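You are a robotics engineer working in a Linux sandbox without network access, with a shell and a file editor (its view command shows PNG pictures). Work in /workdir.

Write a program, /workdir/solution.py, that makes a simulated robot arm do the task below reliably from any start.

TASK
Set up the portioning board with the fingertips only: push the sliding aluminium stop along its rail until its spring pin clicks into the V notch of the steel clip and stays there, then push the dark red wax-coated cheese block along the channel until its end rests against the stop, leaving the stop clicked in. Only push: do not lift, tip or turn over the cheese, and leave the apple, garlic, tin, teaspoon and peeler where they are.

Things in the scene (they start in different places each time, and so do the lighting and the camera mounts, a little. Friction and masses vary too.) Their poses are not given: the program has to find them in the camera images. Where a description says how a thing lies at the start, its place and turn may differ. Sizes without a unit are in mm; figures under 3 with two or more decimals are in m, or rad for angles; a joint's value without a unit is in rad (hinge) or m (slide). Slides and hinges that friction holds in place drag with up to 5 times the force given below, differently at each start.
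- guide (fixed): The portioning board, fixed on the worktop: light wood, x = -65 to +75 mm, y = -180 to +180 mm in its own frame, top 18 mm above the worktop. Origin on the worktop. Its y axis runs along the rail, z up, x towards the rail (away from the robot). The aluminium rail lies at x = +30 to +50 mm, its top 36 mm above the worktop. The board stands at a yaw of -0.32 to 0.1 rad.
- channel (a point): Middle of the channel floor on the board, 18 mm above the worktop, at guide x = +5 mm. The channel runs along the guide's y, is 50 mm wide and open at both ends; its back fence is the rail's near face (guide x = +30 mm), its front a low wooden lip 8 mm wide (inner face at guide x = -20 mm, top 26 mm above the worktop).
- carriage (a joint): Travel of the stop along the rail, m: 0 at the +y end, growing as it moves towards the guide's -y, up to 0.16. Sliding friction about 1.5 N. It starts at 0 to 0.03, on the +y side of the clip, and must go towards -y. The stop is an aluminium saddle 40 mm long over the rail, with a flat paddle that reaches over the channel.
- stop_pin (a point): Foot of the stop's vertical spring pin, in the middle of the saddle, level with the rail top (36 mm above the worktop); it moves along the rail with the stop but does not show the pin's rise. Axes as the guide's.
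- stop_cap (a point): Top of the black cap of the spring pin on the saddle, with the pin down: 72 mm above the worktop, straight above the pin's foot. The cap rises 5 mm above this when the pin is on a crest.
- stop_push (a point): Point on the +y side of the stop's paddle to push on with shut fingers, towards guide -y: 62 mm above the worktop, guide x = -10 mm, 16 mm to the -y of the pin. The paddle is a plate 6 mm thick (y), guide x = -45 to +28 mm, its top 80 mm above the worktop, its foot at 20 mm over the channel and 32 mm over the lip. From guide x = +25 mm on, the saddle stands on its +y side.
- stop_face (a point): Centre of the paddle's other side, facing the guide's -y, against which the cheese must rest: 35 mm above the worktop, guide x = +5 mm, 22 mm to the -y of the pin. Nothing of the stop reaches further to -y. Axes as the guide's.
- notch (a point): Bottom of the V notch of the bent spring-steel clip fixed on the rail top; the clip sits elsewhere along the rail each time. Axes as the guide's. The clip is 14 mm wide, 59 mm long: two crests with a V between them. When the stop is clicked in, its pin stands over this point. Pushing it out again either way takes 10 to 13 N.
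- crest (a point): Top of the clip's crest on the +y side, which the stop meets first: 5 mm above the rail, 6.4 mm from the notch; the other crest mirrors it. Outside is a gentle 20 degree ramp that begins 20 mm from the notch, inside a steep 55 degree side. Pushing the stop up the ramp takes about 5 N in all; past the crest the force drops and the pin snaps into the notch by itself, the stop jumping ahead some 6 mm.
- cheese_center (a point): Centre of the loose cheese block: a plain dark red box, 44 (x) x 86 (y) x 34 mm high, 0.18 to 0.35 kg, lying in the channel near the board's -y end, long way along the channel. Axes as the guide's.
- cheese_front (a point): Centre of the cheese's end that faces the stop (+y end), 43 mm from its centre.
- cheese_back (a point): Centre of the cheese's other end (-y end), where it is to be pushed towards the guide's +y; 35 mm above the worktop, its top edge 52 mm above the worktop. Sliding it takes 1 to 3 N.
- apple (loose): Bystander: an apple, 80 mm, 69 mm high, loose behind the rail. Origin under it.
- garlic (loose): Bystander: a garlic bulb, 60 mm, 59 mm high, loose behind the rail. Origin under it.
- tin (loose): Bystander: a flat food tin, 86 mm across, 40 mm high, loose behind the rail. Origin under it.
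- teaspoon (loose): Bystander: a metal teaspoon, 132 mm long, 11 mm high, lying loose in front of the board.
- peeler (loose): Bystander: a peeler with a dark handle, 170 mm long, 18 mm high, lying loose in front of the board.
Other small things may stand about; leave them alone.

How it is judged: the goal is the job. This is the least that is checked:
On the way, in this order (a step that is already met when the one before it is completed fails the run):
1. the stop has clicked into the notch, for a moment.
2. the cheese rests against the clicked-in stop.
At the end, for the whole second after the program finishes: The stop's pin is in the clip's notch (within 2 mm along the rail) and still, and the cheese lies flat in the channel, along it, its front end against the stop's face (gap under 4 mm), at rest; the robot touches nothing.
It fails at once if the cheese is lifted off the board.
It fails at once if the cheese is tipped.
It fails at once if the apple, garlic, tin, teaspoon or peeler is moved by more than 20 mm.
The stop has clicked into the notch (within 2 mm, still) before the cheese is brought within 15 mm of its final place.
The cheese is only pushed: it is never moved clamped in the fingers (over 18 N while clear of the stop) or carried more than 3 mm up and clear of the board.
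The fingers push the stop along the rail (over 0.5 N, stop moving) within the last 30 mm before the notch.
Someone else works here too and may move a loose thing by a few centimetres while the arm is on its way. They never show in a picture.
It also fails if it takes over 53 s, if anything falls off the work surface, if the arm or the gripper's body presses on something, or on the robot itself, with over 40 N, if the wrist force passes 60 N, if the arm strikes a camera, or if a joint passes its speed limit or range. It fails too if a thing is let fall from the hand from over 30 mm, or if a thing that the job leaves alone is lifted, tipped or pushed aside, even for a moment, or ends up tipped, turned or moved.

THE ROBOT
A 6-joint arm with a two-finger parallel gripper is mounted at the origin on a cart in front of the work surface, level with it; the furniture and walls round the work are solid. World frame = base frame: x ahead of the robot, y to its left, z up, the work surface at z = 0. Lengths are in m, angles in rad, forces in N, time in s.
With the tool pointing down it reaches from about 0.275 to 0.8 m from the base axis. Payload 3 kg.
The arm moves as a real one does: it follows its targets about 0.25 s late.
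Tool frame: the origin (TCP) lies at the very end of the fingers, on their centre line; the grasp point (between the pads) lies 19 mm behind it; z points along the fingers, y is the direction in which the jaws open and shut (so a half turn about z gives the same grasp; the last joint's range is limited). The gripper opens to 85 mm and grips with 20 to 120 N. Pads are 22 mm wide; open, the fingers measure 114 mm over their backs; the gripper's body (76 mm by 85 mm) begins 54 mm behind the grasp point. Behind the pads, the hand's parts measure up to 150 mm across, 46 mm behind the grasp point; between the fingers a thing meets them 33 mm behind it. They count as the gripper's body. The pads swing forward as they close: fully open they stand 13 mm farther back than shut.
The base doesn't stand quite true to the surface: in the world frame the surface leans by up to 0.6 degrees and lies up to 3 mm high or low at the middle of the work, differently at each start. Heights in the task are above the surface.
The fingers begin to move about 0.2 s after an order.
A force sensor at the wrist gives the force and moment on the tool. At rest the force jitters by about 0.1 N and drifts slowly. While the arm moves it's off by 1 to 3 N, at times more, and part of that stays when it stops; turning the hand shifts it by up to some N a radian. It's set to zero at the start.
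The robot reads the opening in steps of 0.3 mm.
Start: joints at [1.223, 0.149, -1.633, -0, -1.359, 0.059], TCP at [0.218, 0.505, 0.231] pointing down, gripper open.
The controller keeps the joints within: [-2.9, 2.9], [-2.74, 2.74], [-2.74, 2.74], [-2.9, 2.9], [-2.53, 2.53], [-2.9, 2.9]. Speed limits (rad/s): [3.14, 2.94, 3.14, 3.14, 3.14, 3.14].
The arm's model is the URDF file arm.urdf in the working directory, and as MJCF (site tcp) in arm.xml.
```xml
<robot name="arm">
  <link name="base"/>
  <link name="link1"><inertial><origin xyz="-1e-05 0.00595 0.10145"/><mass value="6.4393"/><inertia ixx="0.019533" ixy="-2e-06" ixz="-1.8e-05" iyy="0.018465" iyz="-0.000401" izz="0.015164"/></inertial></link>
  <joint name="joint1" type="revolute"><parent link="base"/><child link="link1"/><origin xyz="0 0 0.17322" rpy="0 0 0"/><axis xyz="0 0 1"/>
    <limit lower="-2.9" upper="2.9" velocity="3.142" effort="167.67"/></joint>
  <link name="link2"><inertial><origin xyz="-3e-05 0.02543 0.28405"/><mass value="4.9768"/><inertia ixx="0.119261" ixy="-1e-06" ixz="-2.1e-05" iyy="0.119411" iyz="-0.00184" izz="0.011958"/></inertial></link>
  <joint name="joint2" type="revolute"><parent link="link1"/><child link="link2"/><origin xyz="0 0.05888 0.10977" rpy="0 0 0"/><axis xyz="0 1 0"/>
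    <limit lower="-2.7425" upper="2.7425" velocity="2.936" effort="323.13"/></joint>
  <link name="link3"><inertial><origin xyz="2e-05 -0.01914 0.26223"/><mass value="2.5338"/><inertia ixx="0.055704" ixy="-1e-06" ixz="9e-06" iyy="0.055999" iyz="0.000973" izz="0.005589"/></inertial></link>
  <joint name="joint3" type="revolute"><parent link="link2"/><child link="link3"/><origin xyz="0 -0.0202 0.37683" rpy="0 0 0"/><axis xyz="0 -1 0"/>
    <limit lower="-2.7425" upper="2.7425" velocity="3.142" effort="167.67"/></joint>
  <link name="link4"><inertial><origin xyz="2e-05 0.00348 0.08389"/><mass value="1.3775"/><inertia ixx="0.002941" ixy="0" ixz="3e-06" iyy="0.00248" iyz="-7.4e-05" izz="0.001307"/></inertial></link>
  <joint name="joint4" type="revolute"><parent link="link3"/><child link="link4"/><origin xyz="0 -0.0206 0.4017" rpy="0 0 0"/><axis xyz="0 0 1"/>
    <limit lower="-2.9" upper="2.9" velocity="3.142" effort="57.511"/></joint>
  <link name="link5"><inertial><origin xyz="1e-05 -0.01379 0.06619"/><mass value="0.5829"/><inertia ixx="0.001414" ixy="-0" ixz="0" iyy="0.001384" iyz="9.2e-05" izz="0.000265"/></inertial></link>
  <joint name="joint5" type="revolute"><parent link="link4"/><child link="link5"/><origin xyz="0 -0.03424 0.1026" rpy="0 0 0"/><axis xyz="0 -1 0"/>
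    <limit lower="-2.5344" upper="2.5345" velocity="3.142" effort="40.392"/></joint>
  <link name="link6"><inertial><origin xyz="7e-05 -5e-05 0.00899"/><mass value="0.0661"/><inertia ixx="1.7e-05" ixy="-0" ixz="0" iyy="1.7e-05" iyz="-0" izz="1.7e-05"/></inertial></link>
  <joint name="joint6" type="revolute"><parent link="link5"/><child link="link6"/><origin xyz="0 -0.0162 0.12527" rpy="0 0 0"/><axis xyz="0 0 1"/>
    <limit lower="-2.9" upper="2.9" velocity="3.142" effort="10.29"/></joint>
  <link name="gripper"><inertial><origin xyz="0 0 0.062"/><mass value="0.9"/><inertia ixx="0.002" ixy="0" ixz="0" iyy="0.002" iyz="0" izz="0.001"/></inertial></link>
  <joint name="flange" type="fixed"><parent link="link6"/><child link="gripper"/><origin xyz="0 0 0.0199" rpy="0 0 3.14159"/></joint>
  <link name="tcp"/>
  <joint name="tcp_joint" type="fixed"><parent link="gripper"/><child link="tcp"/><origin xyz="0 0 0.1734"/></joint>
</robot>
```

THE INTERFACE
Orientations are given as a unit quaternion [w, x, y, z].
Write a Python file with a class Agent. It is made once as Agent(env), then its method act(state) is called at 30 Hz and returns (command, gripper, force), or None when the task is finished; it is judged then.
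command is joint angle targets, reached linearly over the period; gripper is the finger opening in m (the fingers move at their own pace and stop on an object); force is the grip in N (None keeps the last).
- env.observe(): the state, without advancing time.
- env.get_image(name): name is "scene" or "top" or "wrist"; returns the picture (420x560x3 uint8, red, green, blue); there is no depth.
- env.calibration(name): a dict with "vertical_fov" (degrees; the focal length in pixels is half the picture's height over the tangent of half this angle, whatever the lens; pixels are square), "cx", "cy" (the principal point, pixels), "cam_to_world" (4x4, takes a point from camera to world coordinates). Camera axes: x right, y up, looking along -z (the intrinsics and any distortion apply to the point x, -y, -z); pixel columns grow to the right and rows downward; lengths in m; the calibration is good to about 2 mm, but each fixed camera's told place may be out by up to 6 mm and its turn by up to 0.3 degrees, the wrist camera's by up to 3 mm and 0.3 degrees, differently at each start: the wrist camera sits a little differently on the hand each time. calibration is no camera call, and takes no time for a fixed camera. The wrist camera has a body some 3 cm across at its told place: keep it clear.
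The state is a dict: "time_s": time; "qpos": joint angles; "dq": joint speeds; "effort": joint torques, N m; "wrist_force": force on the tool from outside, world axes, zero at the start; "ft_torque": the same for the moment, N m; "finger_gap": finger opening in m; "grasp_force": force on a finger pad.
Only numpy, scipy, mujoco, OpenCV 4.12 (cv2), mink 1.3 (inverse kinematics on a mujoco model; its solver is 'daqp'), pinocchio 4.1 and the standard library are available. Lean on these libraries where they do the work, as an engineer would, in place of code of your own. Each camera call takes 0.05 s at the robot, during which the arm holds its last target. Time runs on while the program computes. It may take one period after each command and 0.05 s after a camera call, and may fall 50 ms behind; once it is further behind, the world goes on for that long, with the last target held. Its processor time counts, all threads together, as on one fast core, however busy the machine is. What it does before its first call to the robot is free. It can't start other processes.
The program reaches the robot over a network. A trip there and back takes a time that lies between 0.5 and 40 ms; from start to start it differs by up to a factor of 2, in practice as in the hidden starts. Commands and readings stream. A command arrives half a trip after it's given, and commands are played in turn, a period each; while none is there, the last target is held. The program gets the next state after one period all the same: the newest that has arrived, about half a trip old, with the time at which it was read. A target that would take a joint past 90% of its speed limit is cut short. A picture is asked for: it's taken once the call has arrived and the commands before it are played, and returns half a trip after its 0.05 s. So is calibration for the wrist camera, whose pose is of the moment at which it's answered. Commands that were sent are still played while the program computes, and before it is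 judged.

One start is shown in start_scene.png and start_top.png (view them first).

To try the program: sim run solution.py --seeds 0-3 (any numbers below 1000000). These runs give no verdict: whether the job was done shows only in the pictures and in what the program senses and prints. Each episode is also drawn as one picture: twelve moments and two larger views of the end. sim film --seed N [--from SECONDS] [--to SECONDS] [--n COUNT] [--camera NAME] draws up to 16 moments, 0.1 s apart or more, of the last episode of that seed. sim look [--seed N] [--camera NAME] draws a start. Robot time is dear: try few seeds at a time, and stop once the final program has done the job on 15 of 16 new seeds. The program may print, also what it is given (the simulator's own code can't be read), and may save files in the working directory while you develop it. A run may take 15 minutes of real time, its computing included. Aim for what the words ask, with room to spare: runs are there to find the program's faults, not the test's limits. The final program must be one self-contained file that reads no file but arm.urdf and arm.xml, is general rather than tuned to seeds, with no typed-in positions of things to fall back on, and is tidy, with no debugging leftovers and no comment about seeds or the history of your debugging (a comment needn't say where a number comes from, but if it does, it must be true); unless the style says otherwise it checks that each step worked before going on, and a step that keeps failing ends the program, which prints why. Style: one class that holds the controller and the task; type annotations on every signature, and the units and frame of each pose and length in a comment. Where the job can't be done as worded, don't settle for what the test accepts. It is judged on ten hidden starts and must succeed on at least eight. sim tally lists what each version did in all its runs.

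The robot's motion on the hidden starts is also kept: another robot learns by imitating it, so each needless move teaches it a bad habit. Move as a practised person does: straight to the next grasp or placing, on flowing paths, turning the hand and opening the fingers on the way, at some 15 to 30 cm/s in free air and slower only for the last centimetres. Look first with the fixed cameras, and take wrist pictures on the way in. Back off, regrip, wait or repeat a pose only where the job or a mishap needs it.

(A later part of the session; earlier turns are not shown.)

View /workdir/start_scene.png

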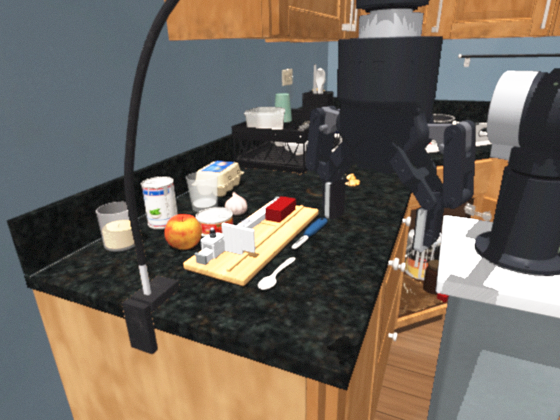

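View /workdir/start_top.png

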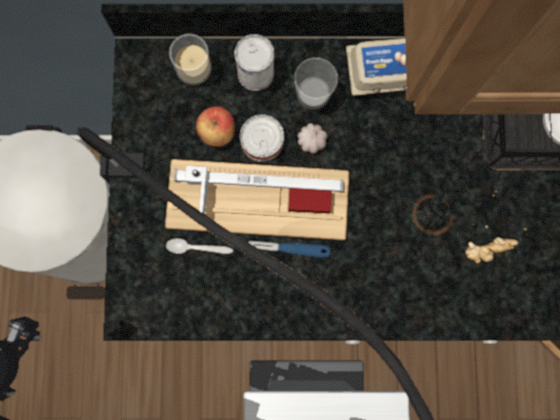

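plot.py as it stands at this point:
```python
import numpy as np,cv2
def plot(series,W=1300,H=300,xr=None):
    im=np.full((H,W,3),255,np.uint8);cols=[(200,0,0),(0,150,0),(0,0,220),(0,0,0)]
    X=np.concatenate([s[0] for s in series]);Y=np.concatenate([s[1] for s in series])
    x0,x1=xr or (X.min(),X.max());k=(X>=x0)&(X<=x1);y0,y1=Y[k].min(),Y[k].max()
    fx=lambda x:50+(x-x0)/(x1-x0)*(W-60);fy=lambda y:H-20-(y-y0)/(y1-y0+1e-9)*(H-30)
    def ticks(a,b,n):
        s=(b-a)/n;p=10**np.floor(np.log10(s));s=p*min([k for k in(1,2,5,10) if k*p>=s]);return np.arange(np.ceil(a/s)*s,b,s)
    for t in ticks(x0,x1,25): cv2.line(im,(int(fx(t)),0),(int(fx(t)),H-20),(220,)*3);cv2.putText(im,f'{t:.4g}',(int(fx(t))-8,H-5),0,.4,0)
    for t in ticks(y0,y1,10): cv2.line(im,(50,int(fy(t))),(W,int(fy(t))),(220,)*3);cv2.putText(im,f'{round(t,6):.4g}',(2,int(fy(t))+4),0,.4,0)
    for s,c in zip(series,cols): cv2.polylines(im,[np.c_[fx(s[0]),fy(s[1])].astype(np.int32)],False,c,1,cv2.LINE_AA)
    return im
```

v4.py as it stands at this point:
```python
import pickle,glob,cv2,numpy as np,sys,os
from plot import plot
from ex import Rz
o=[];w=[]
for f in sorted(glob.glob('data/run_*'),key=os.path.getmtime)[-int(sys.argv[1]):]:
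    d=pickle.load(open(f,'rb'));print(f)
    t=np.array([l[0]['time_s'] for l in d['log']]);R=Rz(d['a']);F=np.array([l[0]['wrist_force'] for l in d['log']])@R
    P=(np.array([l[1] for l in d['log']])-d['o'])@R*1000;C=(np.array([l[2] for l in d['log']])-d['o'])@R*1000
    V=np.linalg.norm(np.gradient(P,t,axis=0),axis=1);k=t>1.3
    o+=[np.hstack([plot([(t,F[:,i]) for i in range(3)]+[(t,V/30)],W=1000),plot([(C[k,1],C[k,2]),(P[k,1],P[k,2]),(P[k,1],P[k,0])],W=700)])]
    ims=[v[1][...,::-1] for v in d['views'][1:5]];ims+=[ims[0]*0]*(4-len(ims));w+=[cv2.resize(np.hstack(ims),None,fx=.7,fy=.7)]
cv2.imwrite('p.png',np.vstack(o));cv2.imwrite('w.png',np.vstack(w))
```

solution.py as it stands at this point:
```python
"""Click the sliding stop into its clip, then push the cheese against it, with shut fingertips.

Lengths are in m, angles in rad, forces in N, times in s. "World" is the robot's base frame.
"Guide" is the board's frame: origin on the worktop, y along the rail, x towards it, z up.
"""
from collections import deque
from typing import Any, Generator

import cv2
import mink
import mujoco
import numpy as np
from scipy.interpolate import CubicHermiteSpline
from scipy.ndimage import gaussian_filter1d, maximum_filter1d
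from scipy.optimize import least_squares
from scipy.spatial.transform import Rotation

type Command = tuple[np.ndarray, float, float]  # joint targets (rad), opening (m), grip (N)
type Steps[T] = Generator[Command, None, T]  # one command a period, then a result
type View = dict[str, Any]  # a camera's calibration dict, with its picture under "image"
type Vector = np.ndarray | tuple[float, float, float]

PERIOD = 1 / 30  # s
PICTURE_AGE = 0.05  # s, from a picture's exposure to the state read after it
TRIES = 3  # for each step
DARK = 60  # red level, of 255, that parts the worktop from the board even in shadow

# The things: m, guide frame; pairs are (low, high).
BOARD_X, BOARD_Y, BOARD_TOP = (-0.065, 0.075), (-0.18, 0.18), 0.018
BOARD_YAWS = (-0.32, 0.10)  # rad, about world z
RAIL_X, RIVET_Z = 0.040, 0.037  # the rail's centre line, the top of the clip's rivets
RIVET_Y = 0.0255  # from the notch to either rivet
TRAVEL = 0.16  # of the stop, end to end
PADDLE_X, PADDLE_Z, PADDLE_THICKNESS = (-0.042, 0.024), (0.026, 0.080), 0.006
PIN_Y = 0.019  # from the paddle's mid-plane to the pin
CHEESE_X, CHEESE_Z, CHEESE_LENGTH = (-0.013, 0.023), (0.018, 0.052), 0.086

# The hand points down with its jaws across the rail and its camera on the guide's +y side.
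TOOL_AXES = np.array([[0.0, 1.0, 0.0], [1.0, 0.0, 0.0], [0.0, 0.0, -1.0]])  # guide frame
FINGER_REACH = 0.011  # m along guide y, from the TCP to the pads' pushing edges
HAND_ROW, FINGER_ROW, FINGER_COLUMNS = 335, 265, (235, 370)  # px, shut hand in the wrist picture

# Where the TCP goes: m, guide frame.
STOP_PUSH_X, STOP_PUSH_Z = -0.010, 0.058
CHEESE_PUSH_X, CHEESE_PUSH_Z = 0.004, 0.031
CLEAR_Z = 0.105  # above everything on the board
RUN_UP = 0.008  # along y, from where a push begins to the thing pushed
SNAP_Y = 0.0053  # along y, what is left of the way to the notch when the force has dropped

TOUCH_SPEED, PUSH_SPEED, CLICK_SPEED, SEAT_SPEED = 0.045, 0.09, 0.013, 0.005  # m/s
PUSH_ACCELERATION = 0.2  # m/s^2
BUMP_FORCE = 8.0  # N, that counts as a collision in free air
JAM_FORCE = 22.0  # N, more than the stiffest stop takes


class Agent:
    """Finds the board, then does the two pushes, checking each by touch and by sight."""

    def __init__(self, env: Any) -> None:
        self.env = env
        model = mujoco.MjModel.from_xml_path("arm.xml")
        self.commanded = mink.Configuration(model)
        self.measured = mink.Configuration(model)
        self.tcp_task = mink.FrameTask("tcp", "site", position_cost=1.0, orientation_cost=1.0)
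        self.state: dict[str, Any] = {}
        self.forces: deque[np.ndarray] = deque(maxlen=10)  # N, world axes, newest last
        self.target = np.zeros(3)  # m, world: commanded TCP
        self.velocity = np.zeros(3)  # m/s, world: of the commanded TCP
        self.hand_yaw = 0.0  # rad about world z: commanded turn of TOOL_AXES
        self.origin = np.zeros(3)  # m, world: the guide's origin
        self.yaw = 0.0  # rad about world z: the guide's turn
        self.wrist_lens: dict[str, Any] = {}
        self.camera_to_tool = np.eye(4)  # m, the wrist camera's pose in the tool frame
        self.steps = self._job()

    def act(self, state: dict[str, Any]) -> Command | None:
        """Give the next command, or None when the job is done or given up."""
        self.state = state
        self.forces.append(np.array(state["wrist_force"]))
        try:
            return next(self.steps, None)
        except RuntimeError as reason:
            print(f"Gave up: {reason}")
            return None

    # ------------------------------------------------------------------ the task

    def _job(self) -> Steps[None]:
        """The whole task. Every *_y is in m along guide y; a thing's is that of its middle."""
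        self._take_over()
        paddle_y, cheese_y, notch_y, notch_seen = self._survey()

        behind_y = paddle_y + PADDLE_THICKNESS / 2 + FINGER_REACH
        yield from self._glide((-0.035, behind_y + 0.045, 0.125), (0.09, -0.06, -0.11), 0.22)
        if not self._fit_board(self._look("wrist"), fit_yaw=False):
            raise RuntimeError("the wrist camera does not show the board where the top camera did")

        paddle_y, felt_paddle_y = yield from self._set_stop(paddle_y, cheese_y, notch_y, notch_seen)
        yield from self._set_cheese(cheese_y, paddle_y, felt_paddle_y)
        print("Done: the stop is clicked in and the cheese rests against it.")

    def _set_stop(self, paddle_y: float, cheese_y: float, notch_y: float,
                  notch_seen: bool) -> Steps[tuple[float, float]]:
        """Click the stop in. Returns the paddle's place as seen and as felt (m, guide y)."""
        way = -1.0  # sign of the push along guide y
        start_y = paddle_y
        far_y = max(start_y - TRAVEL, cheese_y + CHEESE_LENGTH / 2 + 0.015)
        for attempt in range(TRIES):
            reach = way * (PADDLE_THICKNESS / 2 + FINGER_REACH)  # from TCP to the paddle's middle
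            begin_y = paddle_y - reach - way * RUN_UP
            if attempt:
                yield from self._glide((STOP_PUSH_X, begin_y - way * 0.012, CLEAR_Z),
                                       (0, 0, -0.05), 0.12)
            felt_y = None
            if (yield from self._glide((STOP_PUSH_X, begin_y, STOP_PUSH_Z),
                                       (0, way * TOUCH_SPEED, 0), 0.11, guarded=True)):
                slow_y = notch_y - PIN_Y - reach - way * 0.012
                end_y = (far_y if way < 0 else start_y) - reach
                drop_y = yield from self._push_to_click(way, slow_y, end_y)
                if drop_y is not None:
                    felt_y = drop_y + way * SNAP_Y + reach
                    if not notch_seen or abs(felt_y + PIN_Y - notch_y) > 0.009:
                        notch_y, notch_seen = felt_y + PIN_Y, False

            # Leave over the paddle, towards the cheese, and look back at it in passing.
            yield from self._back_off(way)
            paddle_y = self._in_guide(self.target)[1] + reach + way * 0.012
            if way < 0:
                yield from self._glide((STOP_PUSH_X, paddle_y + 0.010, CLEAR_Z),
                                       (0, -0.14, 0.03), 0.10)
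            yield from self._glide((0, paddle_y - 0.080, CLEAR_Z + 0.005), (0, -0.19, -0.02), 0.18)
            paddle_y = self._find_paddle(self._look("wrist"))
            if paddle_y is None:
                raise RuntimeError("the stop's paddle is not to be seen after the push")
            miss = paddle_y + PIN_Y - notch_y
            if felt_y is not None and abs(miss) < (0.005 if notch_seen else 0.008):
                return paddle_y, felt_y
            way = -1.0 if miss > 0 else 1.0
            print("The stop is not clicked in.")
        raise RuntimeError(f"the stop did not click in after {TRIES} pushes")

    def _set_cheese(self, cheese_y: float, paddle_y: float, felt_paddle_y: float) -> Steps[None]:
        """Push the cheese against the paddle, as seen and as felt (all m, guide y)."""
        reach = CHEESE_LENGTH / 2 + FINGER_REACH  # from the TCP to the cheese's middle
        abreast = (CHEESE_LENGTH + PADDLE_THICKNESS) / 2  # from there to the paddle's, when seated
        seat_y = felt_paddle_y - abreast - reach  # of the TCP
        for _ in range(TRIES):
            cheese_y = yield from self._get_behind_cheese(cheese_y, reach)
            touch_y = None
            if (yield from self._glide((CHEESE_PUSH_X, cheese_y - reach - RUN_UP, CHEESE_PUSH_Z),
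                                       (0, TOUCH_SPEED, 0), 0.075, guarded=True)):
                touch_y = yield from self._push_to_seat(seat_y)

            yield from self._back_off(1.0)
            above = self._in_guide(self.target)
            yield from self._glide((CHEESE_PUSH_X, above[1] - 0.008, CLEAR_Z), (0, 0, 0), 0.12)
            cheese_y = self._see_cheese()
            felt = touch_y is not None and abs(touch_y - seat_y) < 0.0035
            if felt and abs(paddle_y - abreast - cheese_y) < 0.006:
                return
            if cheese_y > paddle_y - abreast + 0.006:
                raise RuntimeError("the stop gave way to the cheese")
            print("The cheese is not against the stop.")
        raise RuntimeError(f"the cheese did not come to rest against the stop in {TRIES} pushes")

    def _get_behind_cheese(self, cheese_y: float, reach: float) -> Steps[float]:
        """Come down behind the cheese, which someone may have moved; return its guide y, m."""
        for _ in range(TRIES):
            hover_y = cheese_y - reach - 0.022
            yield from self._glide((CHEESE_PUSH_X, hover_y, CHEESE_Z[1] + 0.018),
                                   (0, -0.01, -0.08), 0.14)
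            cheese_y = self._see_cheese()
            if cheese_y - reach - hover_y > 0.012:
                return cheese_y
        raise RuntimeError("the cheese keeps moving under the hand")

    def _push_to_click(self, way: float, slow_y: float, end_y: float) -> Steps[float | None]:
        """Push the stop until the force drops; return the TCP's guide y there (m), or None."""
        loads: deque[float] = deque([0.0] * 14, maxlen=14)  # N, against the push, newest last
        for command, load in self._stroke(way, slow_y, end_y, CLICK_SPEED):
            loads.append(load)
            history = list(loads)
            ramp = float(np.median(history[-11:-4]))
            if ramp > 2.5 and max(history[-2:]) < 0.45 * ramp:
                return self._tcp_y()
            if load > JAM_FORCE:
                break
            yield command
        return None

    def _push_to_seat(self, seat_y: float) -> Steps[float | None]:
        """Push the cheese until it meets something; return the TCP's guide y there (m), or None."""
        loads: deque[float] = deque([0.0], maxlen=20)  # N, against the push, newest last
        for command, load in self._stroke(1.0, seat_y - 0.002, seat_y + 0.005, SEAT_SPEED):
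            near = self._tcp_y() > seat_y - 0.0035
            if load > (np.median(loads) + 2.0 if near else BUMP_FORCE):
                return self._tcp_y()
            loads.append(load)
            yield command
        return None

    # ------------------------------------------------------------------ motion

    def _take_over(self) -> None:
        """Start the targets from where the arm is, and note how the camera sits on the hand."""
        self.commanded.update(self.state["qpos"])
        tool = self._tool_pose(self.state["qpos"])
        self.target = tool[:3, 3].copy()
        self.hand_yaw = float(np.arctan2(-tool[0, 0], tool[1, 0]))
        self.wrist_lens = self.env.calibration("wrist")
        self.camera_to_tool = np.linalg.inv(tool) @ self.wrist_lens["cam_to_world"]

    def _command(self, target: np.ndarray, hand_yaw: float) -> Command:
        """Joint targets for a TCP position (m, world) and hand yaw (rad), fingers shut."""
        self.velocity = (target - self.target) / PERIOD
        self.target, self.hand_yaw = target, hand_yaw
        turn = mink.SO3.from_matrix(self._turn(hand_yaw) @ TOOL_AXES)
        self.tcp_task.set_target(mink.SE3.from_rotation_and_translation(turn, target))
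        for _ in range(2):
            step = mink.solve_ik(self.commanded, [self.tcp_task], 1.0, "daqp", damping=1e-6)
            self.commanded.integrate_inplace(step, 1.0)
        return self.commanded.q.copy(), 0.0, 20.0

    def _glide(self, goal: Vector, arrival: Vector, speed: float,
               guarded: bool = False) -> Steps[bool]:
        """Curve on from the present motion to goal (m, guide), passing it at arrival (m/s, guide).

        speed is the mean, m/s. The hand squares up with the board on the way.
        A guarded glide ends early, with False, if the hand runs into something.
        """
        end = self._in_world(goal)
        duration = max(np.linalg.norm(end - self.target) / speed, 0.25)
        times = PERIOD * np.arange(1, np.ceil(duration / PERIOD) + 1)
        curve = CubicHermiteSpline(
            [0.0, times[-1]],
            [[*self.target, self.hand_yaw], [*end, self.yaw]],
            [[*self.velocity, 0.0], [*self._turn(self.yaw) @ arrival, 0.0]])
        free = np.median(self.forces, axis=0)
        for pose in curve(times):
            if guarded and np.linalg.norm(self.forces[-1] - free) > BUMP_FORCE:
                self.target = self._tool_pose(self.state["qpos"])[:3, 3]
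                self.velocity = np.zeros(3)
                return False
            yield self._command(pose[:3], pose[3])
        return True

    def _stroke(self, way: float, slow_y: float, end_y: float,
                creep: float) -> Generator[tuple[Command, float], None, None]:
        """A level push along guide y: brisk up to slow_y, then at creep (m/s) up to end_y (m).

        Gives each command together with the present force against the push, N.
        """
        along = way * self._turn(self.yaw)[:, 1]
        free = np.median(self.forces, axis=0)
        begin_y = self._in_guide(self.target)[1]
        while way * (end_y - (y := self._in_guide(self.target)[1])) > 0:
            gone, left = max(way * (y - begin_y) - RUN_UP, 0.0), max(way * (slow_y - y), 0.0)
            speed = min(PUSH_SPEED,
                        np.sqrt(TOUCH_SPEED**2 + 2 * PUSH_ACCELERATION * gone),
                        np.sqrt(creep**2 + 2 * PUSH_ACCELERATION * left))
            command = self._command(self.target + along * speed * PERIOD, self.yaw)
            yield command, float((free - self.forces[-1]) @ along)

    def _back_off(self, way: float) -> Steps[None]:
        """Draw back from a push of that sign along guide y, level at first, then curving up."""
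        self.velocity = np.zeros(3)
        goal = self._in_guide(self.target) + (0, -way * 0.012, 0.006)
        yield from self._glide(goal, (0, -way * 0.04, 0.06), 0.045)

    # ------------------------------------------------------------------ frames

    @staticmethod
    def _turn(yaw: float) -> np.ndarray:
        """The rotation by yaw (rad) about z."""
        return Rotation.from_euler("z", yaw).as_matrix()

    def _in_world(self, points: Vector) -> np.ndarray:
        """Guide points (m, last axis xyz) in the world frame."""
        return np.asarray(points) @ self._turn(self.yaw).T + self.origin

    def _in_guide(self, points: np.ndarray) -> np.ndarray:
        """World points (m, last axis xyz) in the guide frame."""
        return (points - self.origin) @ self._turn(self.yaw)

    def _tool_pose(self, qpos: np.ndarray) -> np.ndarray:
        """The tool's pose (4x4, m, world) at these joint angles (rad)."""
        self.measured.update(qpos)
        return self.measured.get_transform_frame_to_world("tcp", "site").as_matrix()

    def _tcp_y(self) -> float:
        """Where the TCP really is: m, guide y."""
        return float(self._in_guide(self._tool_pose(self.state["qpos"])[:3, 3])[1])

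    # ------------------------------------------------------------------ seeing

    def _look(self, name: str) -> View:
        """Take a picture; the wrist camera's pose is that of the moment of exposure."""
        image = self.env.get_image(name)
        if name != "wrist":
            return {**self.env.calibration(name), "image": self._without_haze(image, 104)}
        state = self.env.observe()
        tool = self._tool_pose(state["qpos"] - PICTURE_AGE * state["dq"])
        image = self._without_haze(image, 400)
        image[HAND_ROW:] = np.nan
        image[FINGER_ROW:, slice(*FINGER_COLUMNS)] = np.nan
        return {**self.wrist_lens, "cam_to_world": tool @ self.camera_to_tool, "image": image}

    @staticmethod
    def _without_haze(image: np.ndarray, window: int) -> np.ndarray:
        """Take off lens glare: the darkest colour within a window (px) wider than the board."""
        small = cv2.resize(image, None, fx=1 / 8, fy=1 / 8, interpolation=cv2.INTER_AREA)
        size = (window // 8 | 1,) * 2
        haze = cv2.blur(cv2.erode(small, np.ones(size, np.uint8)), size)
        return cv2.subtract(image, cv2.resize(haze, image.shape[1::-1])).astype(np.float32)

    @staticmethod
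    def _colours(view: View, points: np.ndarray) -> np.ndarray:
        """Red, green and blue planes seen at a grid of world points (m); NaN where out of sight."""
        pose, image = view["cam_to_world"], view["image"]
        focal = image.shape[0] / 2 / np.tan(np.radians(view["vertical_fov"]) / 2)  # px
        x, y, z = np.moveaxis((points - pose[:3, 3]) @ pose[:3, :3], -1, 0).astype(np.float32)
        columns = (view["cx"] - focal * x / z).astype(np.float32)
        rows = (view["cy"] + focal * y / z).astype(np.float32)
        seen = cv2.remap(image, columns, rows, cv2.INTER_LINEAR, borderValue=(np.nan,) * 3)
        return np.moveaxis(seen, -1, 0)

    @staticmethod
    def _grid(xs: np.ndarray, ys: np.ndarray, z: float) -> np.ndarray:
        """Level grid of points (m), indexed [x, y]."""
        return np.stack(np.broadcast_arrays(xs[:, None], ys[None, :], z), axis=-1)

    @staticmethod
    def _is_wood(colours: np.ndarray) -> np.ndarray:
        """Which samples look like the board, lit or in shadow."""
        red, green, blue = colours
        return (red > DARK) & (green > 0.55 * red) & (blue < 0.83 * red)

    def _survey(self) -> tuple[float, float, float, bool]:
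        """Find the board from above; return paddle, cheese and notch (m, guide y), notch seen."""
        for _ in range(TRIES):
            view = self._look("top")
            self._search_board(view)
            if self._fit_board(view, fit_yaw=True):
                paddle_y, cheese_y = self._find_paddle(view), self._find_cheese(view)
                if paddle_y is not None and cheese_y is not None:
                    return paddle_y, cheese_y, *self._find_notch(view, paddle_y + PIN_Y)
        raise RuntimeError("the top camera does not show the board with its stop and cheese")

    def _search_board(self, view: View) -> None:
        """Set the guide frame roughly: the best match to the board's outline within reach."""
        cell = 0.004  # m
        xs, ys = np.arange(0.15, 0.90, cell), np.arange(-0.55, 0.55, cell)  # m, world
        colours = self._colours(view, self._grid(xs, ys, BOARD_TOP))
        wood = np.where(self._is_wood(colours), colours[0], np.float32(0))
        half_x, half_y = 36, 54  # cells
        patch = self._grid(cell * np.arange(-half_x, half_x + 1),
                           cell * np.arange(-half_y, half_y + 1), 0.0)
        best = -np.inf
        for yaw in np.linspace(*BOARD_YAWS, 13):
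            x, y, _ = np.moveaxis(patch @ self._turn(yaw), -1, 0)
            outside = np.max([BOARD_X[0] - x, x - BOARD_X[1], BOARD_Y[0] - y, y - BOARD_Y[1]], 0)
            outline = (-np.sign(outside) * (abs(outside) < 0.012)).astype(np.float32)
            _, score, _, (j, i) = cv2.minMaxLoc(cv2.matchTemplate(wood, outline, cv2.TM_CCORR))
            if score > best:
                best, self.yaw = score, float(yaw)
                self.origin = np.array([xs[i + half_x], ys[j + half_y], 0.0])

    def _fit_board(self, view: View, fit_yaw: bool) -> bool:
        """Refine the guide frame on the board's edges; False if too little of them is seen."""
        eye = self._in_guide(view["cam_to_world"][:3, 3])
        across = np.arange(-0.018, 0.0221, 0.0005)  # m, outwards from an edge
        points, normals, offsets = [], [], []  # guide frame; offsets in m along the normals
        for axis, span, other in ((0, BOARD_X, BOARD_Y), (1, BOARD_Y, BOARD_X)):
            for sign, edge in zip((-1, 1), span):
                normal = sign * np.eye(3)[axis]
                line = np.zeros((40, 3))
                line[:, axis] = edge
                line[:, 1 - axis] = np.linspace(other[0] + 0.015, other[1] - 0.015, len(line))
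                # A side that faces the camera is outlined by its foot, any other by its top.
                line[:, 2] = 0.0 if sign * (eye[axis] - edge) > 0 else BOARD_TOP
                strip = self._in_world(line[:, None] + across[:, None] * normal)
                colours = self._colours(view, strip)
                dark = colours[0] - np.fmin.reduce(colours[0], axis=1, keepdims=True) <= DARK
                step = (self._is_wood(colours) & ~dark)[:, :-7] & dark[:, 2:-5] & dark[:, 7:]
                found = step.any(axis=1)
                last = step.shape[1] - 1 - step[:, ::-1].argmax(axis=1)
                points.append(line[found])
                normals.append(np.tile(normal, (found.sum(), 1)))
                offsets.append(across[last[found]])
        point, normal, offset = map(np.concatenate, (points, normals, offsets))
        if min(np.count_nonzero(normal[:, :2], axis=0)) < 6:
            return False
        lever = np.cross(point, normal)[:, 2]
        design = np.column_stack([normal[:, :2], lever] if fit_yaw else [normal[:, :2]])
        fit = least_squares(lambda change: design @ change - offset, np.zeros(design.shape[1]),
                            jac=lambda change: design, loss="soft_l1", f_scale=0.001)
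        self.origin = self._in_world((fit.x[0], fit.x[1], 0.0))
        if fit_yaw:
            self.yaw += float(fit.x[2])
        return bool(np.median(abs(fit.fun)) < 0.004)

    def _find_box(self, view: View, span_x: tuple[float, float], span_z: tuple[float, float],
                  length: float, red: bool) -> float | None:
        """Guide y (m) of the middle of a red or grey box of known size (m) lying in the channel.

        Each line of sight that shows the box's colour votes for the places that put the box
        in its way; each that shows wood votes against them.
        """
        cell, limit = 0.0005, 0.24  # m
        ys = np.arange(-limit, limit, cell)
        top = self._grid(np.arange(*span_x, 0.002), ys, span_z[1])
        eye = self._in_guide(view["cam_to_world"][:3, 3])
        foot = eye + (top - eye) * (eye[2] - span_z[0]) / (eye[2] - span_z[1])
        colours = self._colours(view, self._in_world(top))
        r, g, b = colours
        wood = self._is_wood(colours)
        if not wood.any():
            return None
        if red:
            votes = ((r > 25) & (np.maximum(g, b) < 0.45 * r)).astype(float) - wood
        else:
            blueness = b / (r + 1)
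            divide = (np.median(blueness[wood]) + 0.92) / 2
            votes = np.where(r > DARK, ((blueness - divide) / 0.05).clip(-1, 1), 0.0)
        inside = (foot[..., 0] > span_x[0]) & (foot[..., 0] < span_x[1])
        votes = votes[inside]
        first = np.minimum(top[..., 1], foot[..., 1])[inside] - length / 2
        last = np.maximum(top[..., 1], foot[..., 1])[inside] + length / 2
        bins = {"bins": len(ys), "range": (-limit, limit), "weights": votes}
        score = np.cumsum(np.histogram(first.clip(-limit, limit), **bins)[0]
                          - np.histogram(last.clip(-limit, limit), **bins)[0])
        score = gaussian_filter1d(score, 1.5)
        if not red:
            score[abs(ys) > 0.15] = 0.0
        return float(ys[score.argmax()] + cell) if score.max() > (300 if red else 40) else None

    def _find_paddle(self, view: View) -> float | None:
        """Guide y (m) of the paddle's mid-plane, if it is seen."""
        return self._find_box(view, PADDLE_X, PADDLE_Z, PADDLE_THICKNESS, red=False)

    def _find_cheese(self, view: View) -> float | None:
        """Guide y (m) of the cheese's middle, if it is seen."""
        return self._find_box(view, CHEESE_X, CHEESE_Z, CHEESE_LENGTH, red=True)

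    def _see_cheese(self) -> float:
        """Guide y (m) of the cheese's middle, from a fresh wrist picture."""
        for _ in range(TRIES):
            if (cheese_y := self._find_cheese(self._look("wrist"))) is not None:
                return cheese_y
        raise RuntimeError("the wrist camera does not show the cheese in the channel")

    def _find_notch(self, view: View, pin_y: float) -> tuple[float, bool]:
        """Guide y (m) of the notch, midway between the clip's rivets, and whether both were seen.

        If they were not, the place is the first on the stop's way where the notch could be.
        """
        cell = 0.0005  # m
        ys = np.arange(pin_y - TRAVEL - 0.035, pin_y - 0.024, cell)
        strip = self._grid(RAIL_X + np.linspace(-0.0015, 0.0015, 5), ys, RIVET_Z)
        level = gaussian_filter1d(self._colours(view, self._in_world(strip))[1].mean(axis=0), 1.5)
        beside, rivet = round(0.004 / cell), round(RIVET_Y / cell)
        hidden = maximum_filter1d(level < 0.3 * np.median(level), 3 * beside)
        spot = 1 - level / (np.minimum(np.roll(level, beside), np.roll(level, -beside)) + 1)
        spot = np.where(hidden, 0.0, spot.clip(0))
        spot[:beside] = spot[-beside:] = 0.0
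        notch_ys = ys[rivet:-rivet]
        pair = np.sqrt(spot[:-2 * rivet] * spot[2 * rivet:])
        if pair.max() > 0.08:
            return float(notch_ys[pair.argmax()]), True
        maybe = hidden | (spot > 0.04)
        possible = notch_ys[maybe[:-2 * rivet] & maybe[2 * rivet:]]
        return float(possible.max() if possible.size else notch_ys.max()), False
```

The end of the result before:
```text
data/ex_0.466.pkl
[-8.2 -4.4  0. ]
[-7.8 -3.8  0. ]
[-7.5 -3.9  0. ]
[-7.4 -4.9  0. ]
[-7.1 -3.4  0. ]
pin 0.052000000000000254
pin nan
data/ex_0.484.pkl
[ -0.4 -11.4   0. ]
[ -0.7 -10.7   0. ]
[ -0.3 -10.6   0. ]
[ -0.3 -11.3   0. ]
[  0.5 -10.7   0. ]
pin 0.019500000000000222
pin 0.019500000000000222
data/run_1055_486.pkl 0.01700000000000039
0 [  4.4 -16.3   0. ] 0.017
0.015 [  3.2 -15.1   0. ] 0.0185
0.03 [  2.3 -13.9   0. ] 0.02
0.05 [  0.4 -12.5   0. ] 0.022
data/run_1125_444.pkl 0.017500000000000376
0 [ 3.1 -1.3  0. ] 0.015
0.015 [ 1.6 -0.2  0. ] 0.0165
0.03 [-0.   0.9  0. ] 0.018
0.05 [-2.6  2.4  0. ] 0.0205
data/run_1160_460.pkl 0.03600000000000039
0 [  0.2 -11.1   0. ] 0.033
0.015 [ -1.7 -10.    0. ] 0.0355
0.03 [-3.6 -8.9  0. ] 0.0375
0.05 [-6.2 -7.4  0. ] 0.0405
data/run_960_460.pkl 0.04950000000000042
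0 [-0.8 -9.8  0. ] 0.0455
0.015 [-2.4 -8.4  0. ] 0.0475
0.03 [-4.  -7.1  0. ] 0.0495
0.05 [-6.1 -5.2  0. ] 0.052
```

```bash
cd /workdir; python - <<'E'
s=open('solution.py').read()
def rep(a,b):
    global s
    assert s.count(a)==1,a
    s=s.replace(a,b)
rep('''        state = self.env.observe()
        tool = self._tool_pose(state["qpos"] - PICTURE_AGE * state["dq"])
''','''        before, after = self.state, self.env.observe()
        share = PICTURE_AGE / max(after["time_s"] - before["time_s"], PICTURE_AGE)
        tool = self._tool_pose(after["qpos"] + share * (before["qpos"] - after["qpos"]))
        self.state = after
''')
rep("PICTURE_AGE = 0.05 ","PICTURE_AGE = 0.053 ")
rep("offsets.append(across[last[found]])","offsets.append(across[last[found] + 1])")
rep("(0.026, 0.080)","(0.020, 0.080)")
rep('''        colours = self._colours(view, self._in_world(top))
        r, g, b = colours
        wood = self._is_wood(colours)
        if not wood.any():
            return None
        if red:
            votes = ((r > 25) & (np.maximum(g, b) < 0.45 * r)).astype(float) - wood
        else:
            blueness = b / (r + 1)
            divide = (np.median(blueness[wood]) + 0.92) / 2
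            votes = np.where(r > DARK, ((blueness - divide) / 0.05).clip(-1, 1), 0.0)
        inside = (foot[..., 0] > span_x[0]) & (foot[..., 0] < span_x[1])
        votes = votes[inside]
''','''        inside = (foot[..., 0] > span_x[0]) & (foot[..., 0] < span_x[1])
        votes = np.nan_to_num(vote(self._colours(view, self._in_world(top)))[inside])
''')
rep('''length: float, red: bool) -> float | None:
        """Guide y (m) of the middle of a red or grey box of known size (m) lying in the channel.

        Each line of sight that shows the box's colour votes for the places that put the box
        in its way; each that shows wood votes against them.
''','''length: float, vote: Callable[[np.ndarray], np.ndarray]) -> float | None:
        """Guide y (m) of the middle of a box of known size (m, guide) lying in the channel.

        By its colour, each line of sight votes (-1 to 1) on the places that put the box in its way.
''')
rep('''        if not red:
            score[abs(ys) > 0.15] = 0.0
        return float(ys[score.argmax()] + cell) if score.max() > (300 if red else 40) else None
''','''        score[abs(ys) > 0.145 + length / 2] = 0.0
        return float(ys[score.argmax()] + cell) if score.max() > 60 else None
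''')
rep('''        return self._find_box(view, PADDLE_X, PADDLE_Z, PADDLE_THICKNESS, red=False)
''','''        def greyer_than_wood(colours: np.ndarray) -> np.ndarray:
            blueness, wood = colours[2] / (colours[0] + 1), self._is_wood(colours)
            divide = (np.median(blueness[wood]) + 0.92) / 2 if wood.any() else np.inf
            return ((blueness - divide) / 0.05).clip(-1, 1) * (colours[0] > DARK)

        return self._find_box(view, PADDLE_X, PADDLE_Z, PADDLE_THICKNESS, greyer_than_wood)
''')
rep('''        return self._find_box(view, CHEESE_X, CHEESE_Z, CHEESE_LENGTH, red=True)
''','''        def redness(colours: np.ndarray) -> np.ndarray:
            return np.sign(0.45 * colours[0] - colours[1:].max(axis=0) - 8)

        return self._find_box(view, CHEESE_X, CHEESE_Z, CHEESE_LENGTH, redness)
''')
rep("Any, Generator","Any, Callable, Generator")
rep("0.045, 0.09, 0.013, 0.005","0.045, 0.09, 0.014, 0.0035")
rep("way * 0.012\n                end_y","way * 0.020\n                end_y")
rep("ramp > 2.5 and max(history[-2:]) < 0.45 * ramp","ramp > 3.0 and max(history[-2:]) < np.clip(0.35 * ramp, 1.8, 3.0)")
rep("seat_y - 0.002, seat_y + 0.005","seat_y - 0.001, seat_y + 0.006")
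rep("np.median(loads) + 2.0","np.median(loads) + 1.5")
rep("seat_y - 0.0035","seat_y - 0.002")
rep("abs(touch_y - seat_y) < 0.0035","abs(touch_y - seat_y) < 0.006")
open('solution.py','w').write(s)
E
cat > off2.py <<'E'
import pickle,glob,numpy as np,solution as S,cv2
A=S.Agent(None)
def mk(im,T,lens):
    im=A._without_haze(im,400);im[S.HAND_ROW:]=np.nan;im[S.FINGER_ROW:,slice(*S.FINGER_COLUMNS)]=np.nan
    return {**lens,'cam_to_world':T,'image':im}
for f in sorted(glob.glob('data/run_*')):
    d=pickle.load(open(f,'rb'));A.origin=d['o'];A.yaw=d['a'];V=d['views']
    print(f,[round(A._find_cheese(mk(v[1],v[2],v[4])) or np.nan,4) for v in V[3:]], np.median(mk(V[3][1],V[3][2],V[3][4])['image'][20:60,280:320],axis=(0,1)))
E
python off2.py; sed -i 's/s1=A.sc;//;s/s2=A.sc;//;s/k=A.dbg.*z.max().round(3),end=. .);//' off.py; python off.py;  cat solution.py tail.py > dev.py; sim run dev.py --seeds 1,3,4,5; python v4.py 4
```

View /workdir/p.png

```text
data/run_1055_486.pkl [-0.122, -0.1215, -0.1215] [148.  11.  11.]
data/run_1125_444.pkl [-0.119, -0.042, -0.042, -0.042, -0.042, -0.042] [60.  7.  7.]
data/run_1160_460.pkl [-0.1045, -0.0225] [150.  11.  16.]
data/run_960_460.pkl [-0.098, -0.011] [149.  14.  16.]
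[0.4853 0.0964 0.    ] 0.074 [ 0.125   0.0175 -0.1245] 0.063
[0.447  0.1452 0.    ] -0.073 [ 0.132   0.0175 -0.122 ] 0.052
[0.4659 0.1343 0.    ] -0.279 [ 0.1355  0.0365 -0.1095] 0.057
[0.4661 0.1221 0.    ] -0.315 [ 0.1155  0.05   -0.1015] 0.056
[0.4916 0.115  0.    ] -0.295 [ 0.133  0.014 -0.111] 0.055
[0.5303 0.1172 0.    ] -0.208 [ 0.136   0.014  -0.0985] 0.053
[0.4687 0.0857 0.    ] -0.161 [ 0.129   0.032  -0.1235] 0.058
[0.4664 0.1046 0.    ] -0.226 [ 0.113  0.048 -0.113] 0.056
[0.5135 0.1103 0.    ] -0.312 [ 0.1325  0.05   -0.11  ] 0.058
[0.5131 0.14   0.    ] -0.261 [ 0.1125 -0.002  -0.1   ] 0.05
[0.454 0.187 0.   ] 0.017 [ 0.1265  0.0465 -0.113 ] 0.052
[0.4417 0.0642 0.    ] 0.001 [ 0.1095  0.0505 -0.1145] 0.05
[0.4675 0.1472 0.    ] -0.246 [ 0.1345  0.0045 -0.102 ] 0.053
[0.5408 0.1718 0.    ] -0.214 [ 0.1375  0.052  -0.0995] 0.051
[0.442  0.0619 0.    ] 0.043 [ 0.116   0.026  -0.1085] 0.052
[0.5393 0.1481 0.    ] -0.303 [ 0.127 -0.002 -0.1  ] 0.054
[0.5278 0.1371 0.    ] -0.175 [ 0.114  -0.0085 -0.103 ] 0.056
[0.4774 0.1466 0.    ] -0.168 [ 0.119   0.0135 -0.1265] 0.071
[0.4957 0.1364 0.    ] -0.287 [ 0.119  0.026 -0.123] 0.07
[0.5389 0.1877 0.    ] -0.294 [ 0.1215  0.037  -0.101 ] 0.068
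[0.4694 0.0914 0.    ] -0.1 [ 0.108  -0.0055 -0.111 ] 0.069
[0.5416 0.1423 0.    ] -0.283 [ 0.1355  0.0545 -0.108 ] 0.068
[0.4685 0.1423 0.    ] -0.052 [ 0.113  0.055 -0.11 ] 0.069
[0.4722 0.1353 0.    ] -0.273 [ 0.1315  0.047  -0.113 ] 0.071
seed 1: ran (12.97 s)
  peaks (forces smoothed over 0.04 s; joint_speed as a share of its limit): {'wrist_N': 12.12, 'joint_speed': 0.31}
  printed:
    0.00 pin 125.0
    0.00 survey [ 106.  -124.5   17.5 1000. ]
    1.73 shift [ -0.8 -10.9   0. ]
    5.09 drop 18.9
    5.09 feltpin 18.6
    6.45 pin 20.5
    7.45 cheese -122.5
    10.72 seat,touch [-100.4  -97.2]
    11.68 cheese -43.0
    Done: the stop is clicked in and the cheese rests against it.
    data/run_1060_485.pkl
seed 3: ran (12.97 s)
  peaks (forces smoothed over 0.04 s; joint_speed as a share of its limit): {'wrist_N': 15.16, 'joint_speed': 0.27}
  printed:
    0.00 pin 132.0
    0.00 survey [ 113.  -122.    17.5 1000. ]
    1.48 shift [-3.5  3.8  0. ]
    4.98 drop 17.0
    4.98 feltpin 16.7
    6.35 pin 19.0
    7.31 cheese -119.5
    10.71 seat,touch [-102.3  -98.4]
    11.67 cheese -43.0
    Done: the stop is clicked in and the cheese rests against it.
    data/run_1130_444.pkl
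seed 4: ran (12.71 s)
  peaks (forces smoothed over 0.04 s; joint_speed as a share of its limit): {'wrist_N': 12.2, 'joint_speed': 0.19}
  printed:
    0.00 pin 133.0
    0.00 survey [ 114. -111.   14. 1000.]
    1.85 shift [ 1.1 -1.6  0. ]
    5.35 drop 15.1
    5.35 feltpin 14.8
    6.72 pin 15.5
    7.58 cheese -108.0
    10.44 seat,touch [-104.2 -101.7]
    11.41 cheese -47.0
    Done: the stop is clicked in and the cheese rests against it.
    data/run_1140_493.pkl
seed 5: ran (13.02 s)
  peaks (forces smoothed over 0.04 s; joint_speed as a share of its limit): {'wrist_N': 13.47, 'joint_speed': 0.21}
  printed:
    0.00 pin 136.0
    0.00 survey [ 117.   -98.5   14.  1000. ]
    1.93 shift [-1.6  0.4  0. ]
    5.60 drop 12.5
    5.60 feltpin 12.2
    6.97 pin 16.5
    7.72 cheese -94.0
    10.76 seat,touch [-106.8 -103.1]
    11.72 cheese -45.0
    Done: the stop is clicked in and the cheese rests against it.
    data/run_1170_529.pkl
seed 1 drawn, picture: /workdir/pics/film_34_1.png
seed 3 drawn, picture: /workdir/pics/film_34_3.png
seed 4 drawn, picture: /workdir/pics/film_34_4.png
seed 5 drawn, picture: /workdir/pics/film_34_5.png
4 run
data/run_1140_493.pkl
data/run_1060_485.pkl
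data/run_1170_529.pkl
data/run_1130_444.pkl
```

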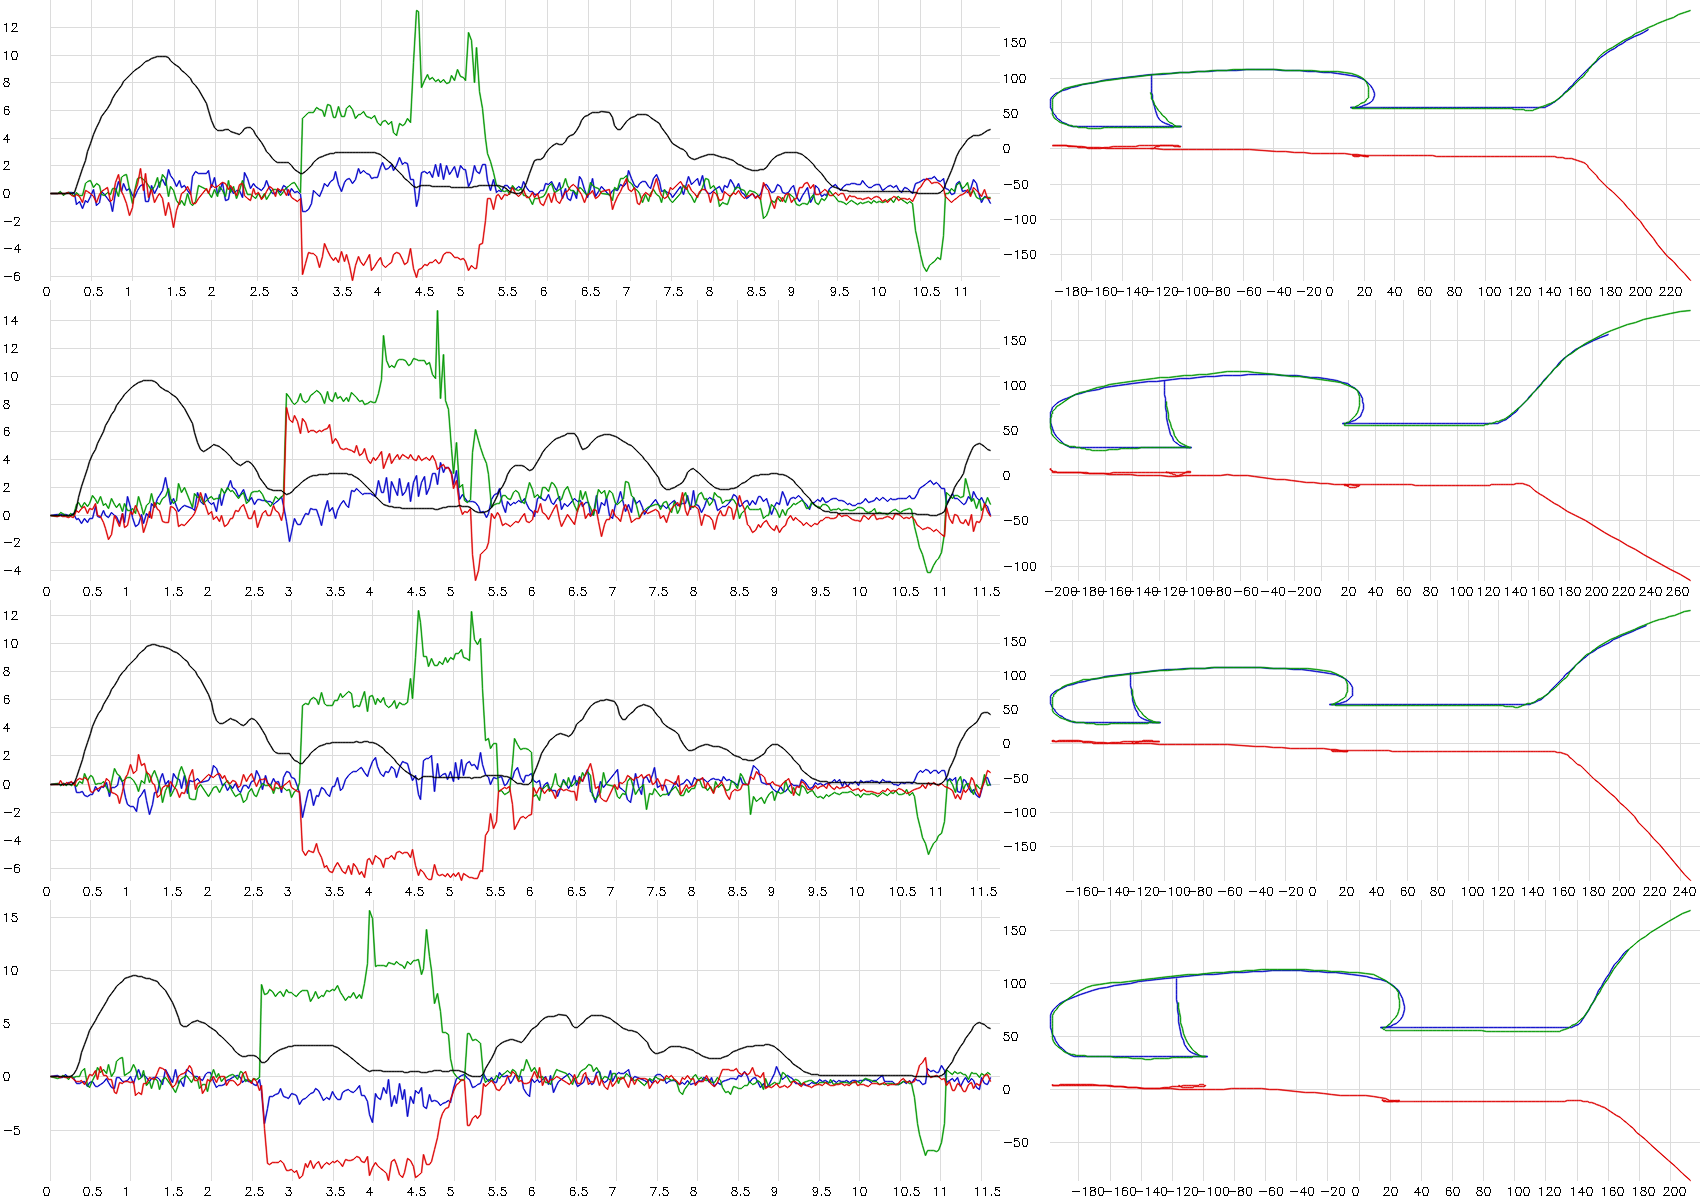

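```bash
cd /workdir; cat > v5.py <<'E'
import pickle,glob,numpy as np,solution as S,cv2,os,sys
from plot import plot
A=S.Agent(None);o=[];w=[]
for f in sorted(glob.glob('data/run_*'),key=os.path.getmtime)[-int(sys.argv[1]):]:
    d=pickle.load(open(f,'rb'));A.origin=d['o'];A.yaw=d['a'];V=d['views'];ev=d['ev']
    if 'seat,touch' not in ev: continue
    t=np.array([l[0]['time_s'] for l in d['log']]);F=(np.array([l[0]['wrist_force'] for l in d['log']])@A._turn(A.yaw))[:,1]
    P=A._in_guide(np.array([l[1] for l in d['log']]));n=ev['seat,touch'][1]+.114
    k=(P[:,2]<.062)&(P[:,2]>.05)&(P[:,1]<n+.03)&(P[:,1]>n-.01)&(t<7.5)
    o.append(plot([((P[k,1]-n)*1e3,F[k])],W=800,H=220,xr=(-4,28)))
    v={**V[2][4],'cam_to_world':V[2][2],'image':V[2][1].astype(np.float32)};p=ev['pin']
    im=np.ascontiguousarray(np.nan_to_num(np.moveaxis(A._colours(v,A._in_world(A._grid(np.arange(.062,.018,-.0002)[:220],p+np.arange(.05,-.05,-.0002),.037))),0,-1))[...,::-1]).astype(np.uint8)
    for y in(-.0255,0,.0255): x=int((.05-y)/.0002);cv2.line(im,(x,0),(x,70),(255,0,0));cv2.line(im,(x,150),(x,220),(255,0,0))
    w.append(im)
cv2.imwrite('p.png',np.hstack([np.vstack(o),np.vstack(w)]))
E
python v5.py 8
```

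View /workdir/p.png

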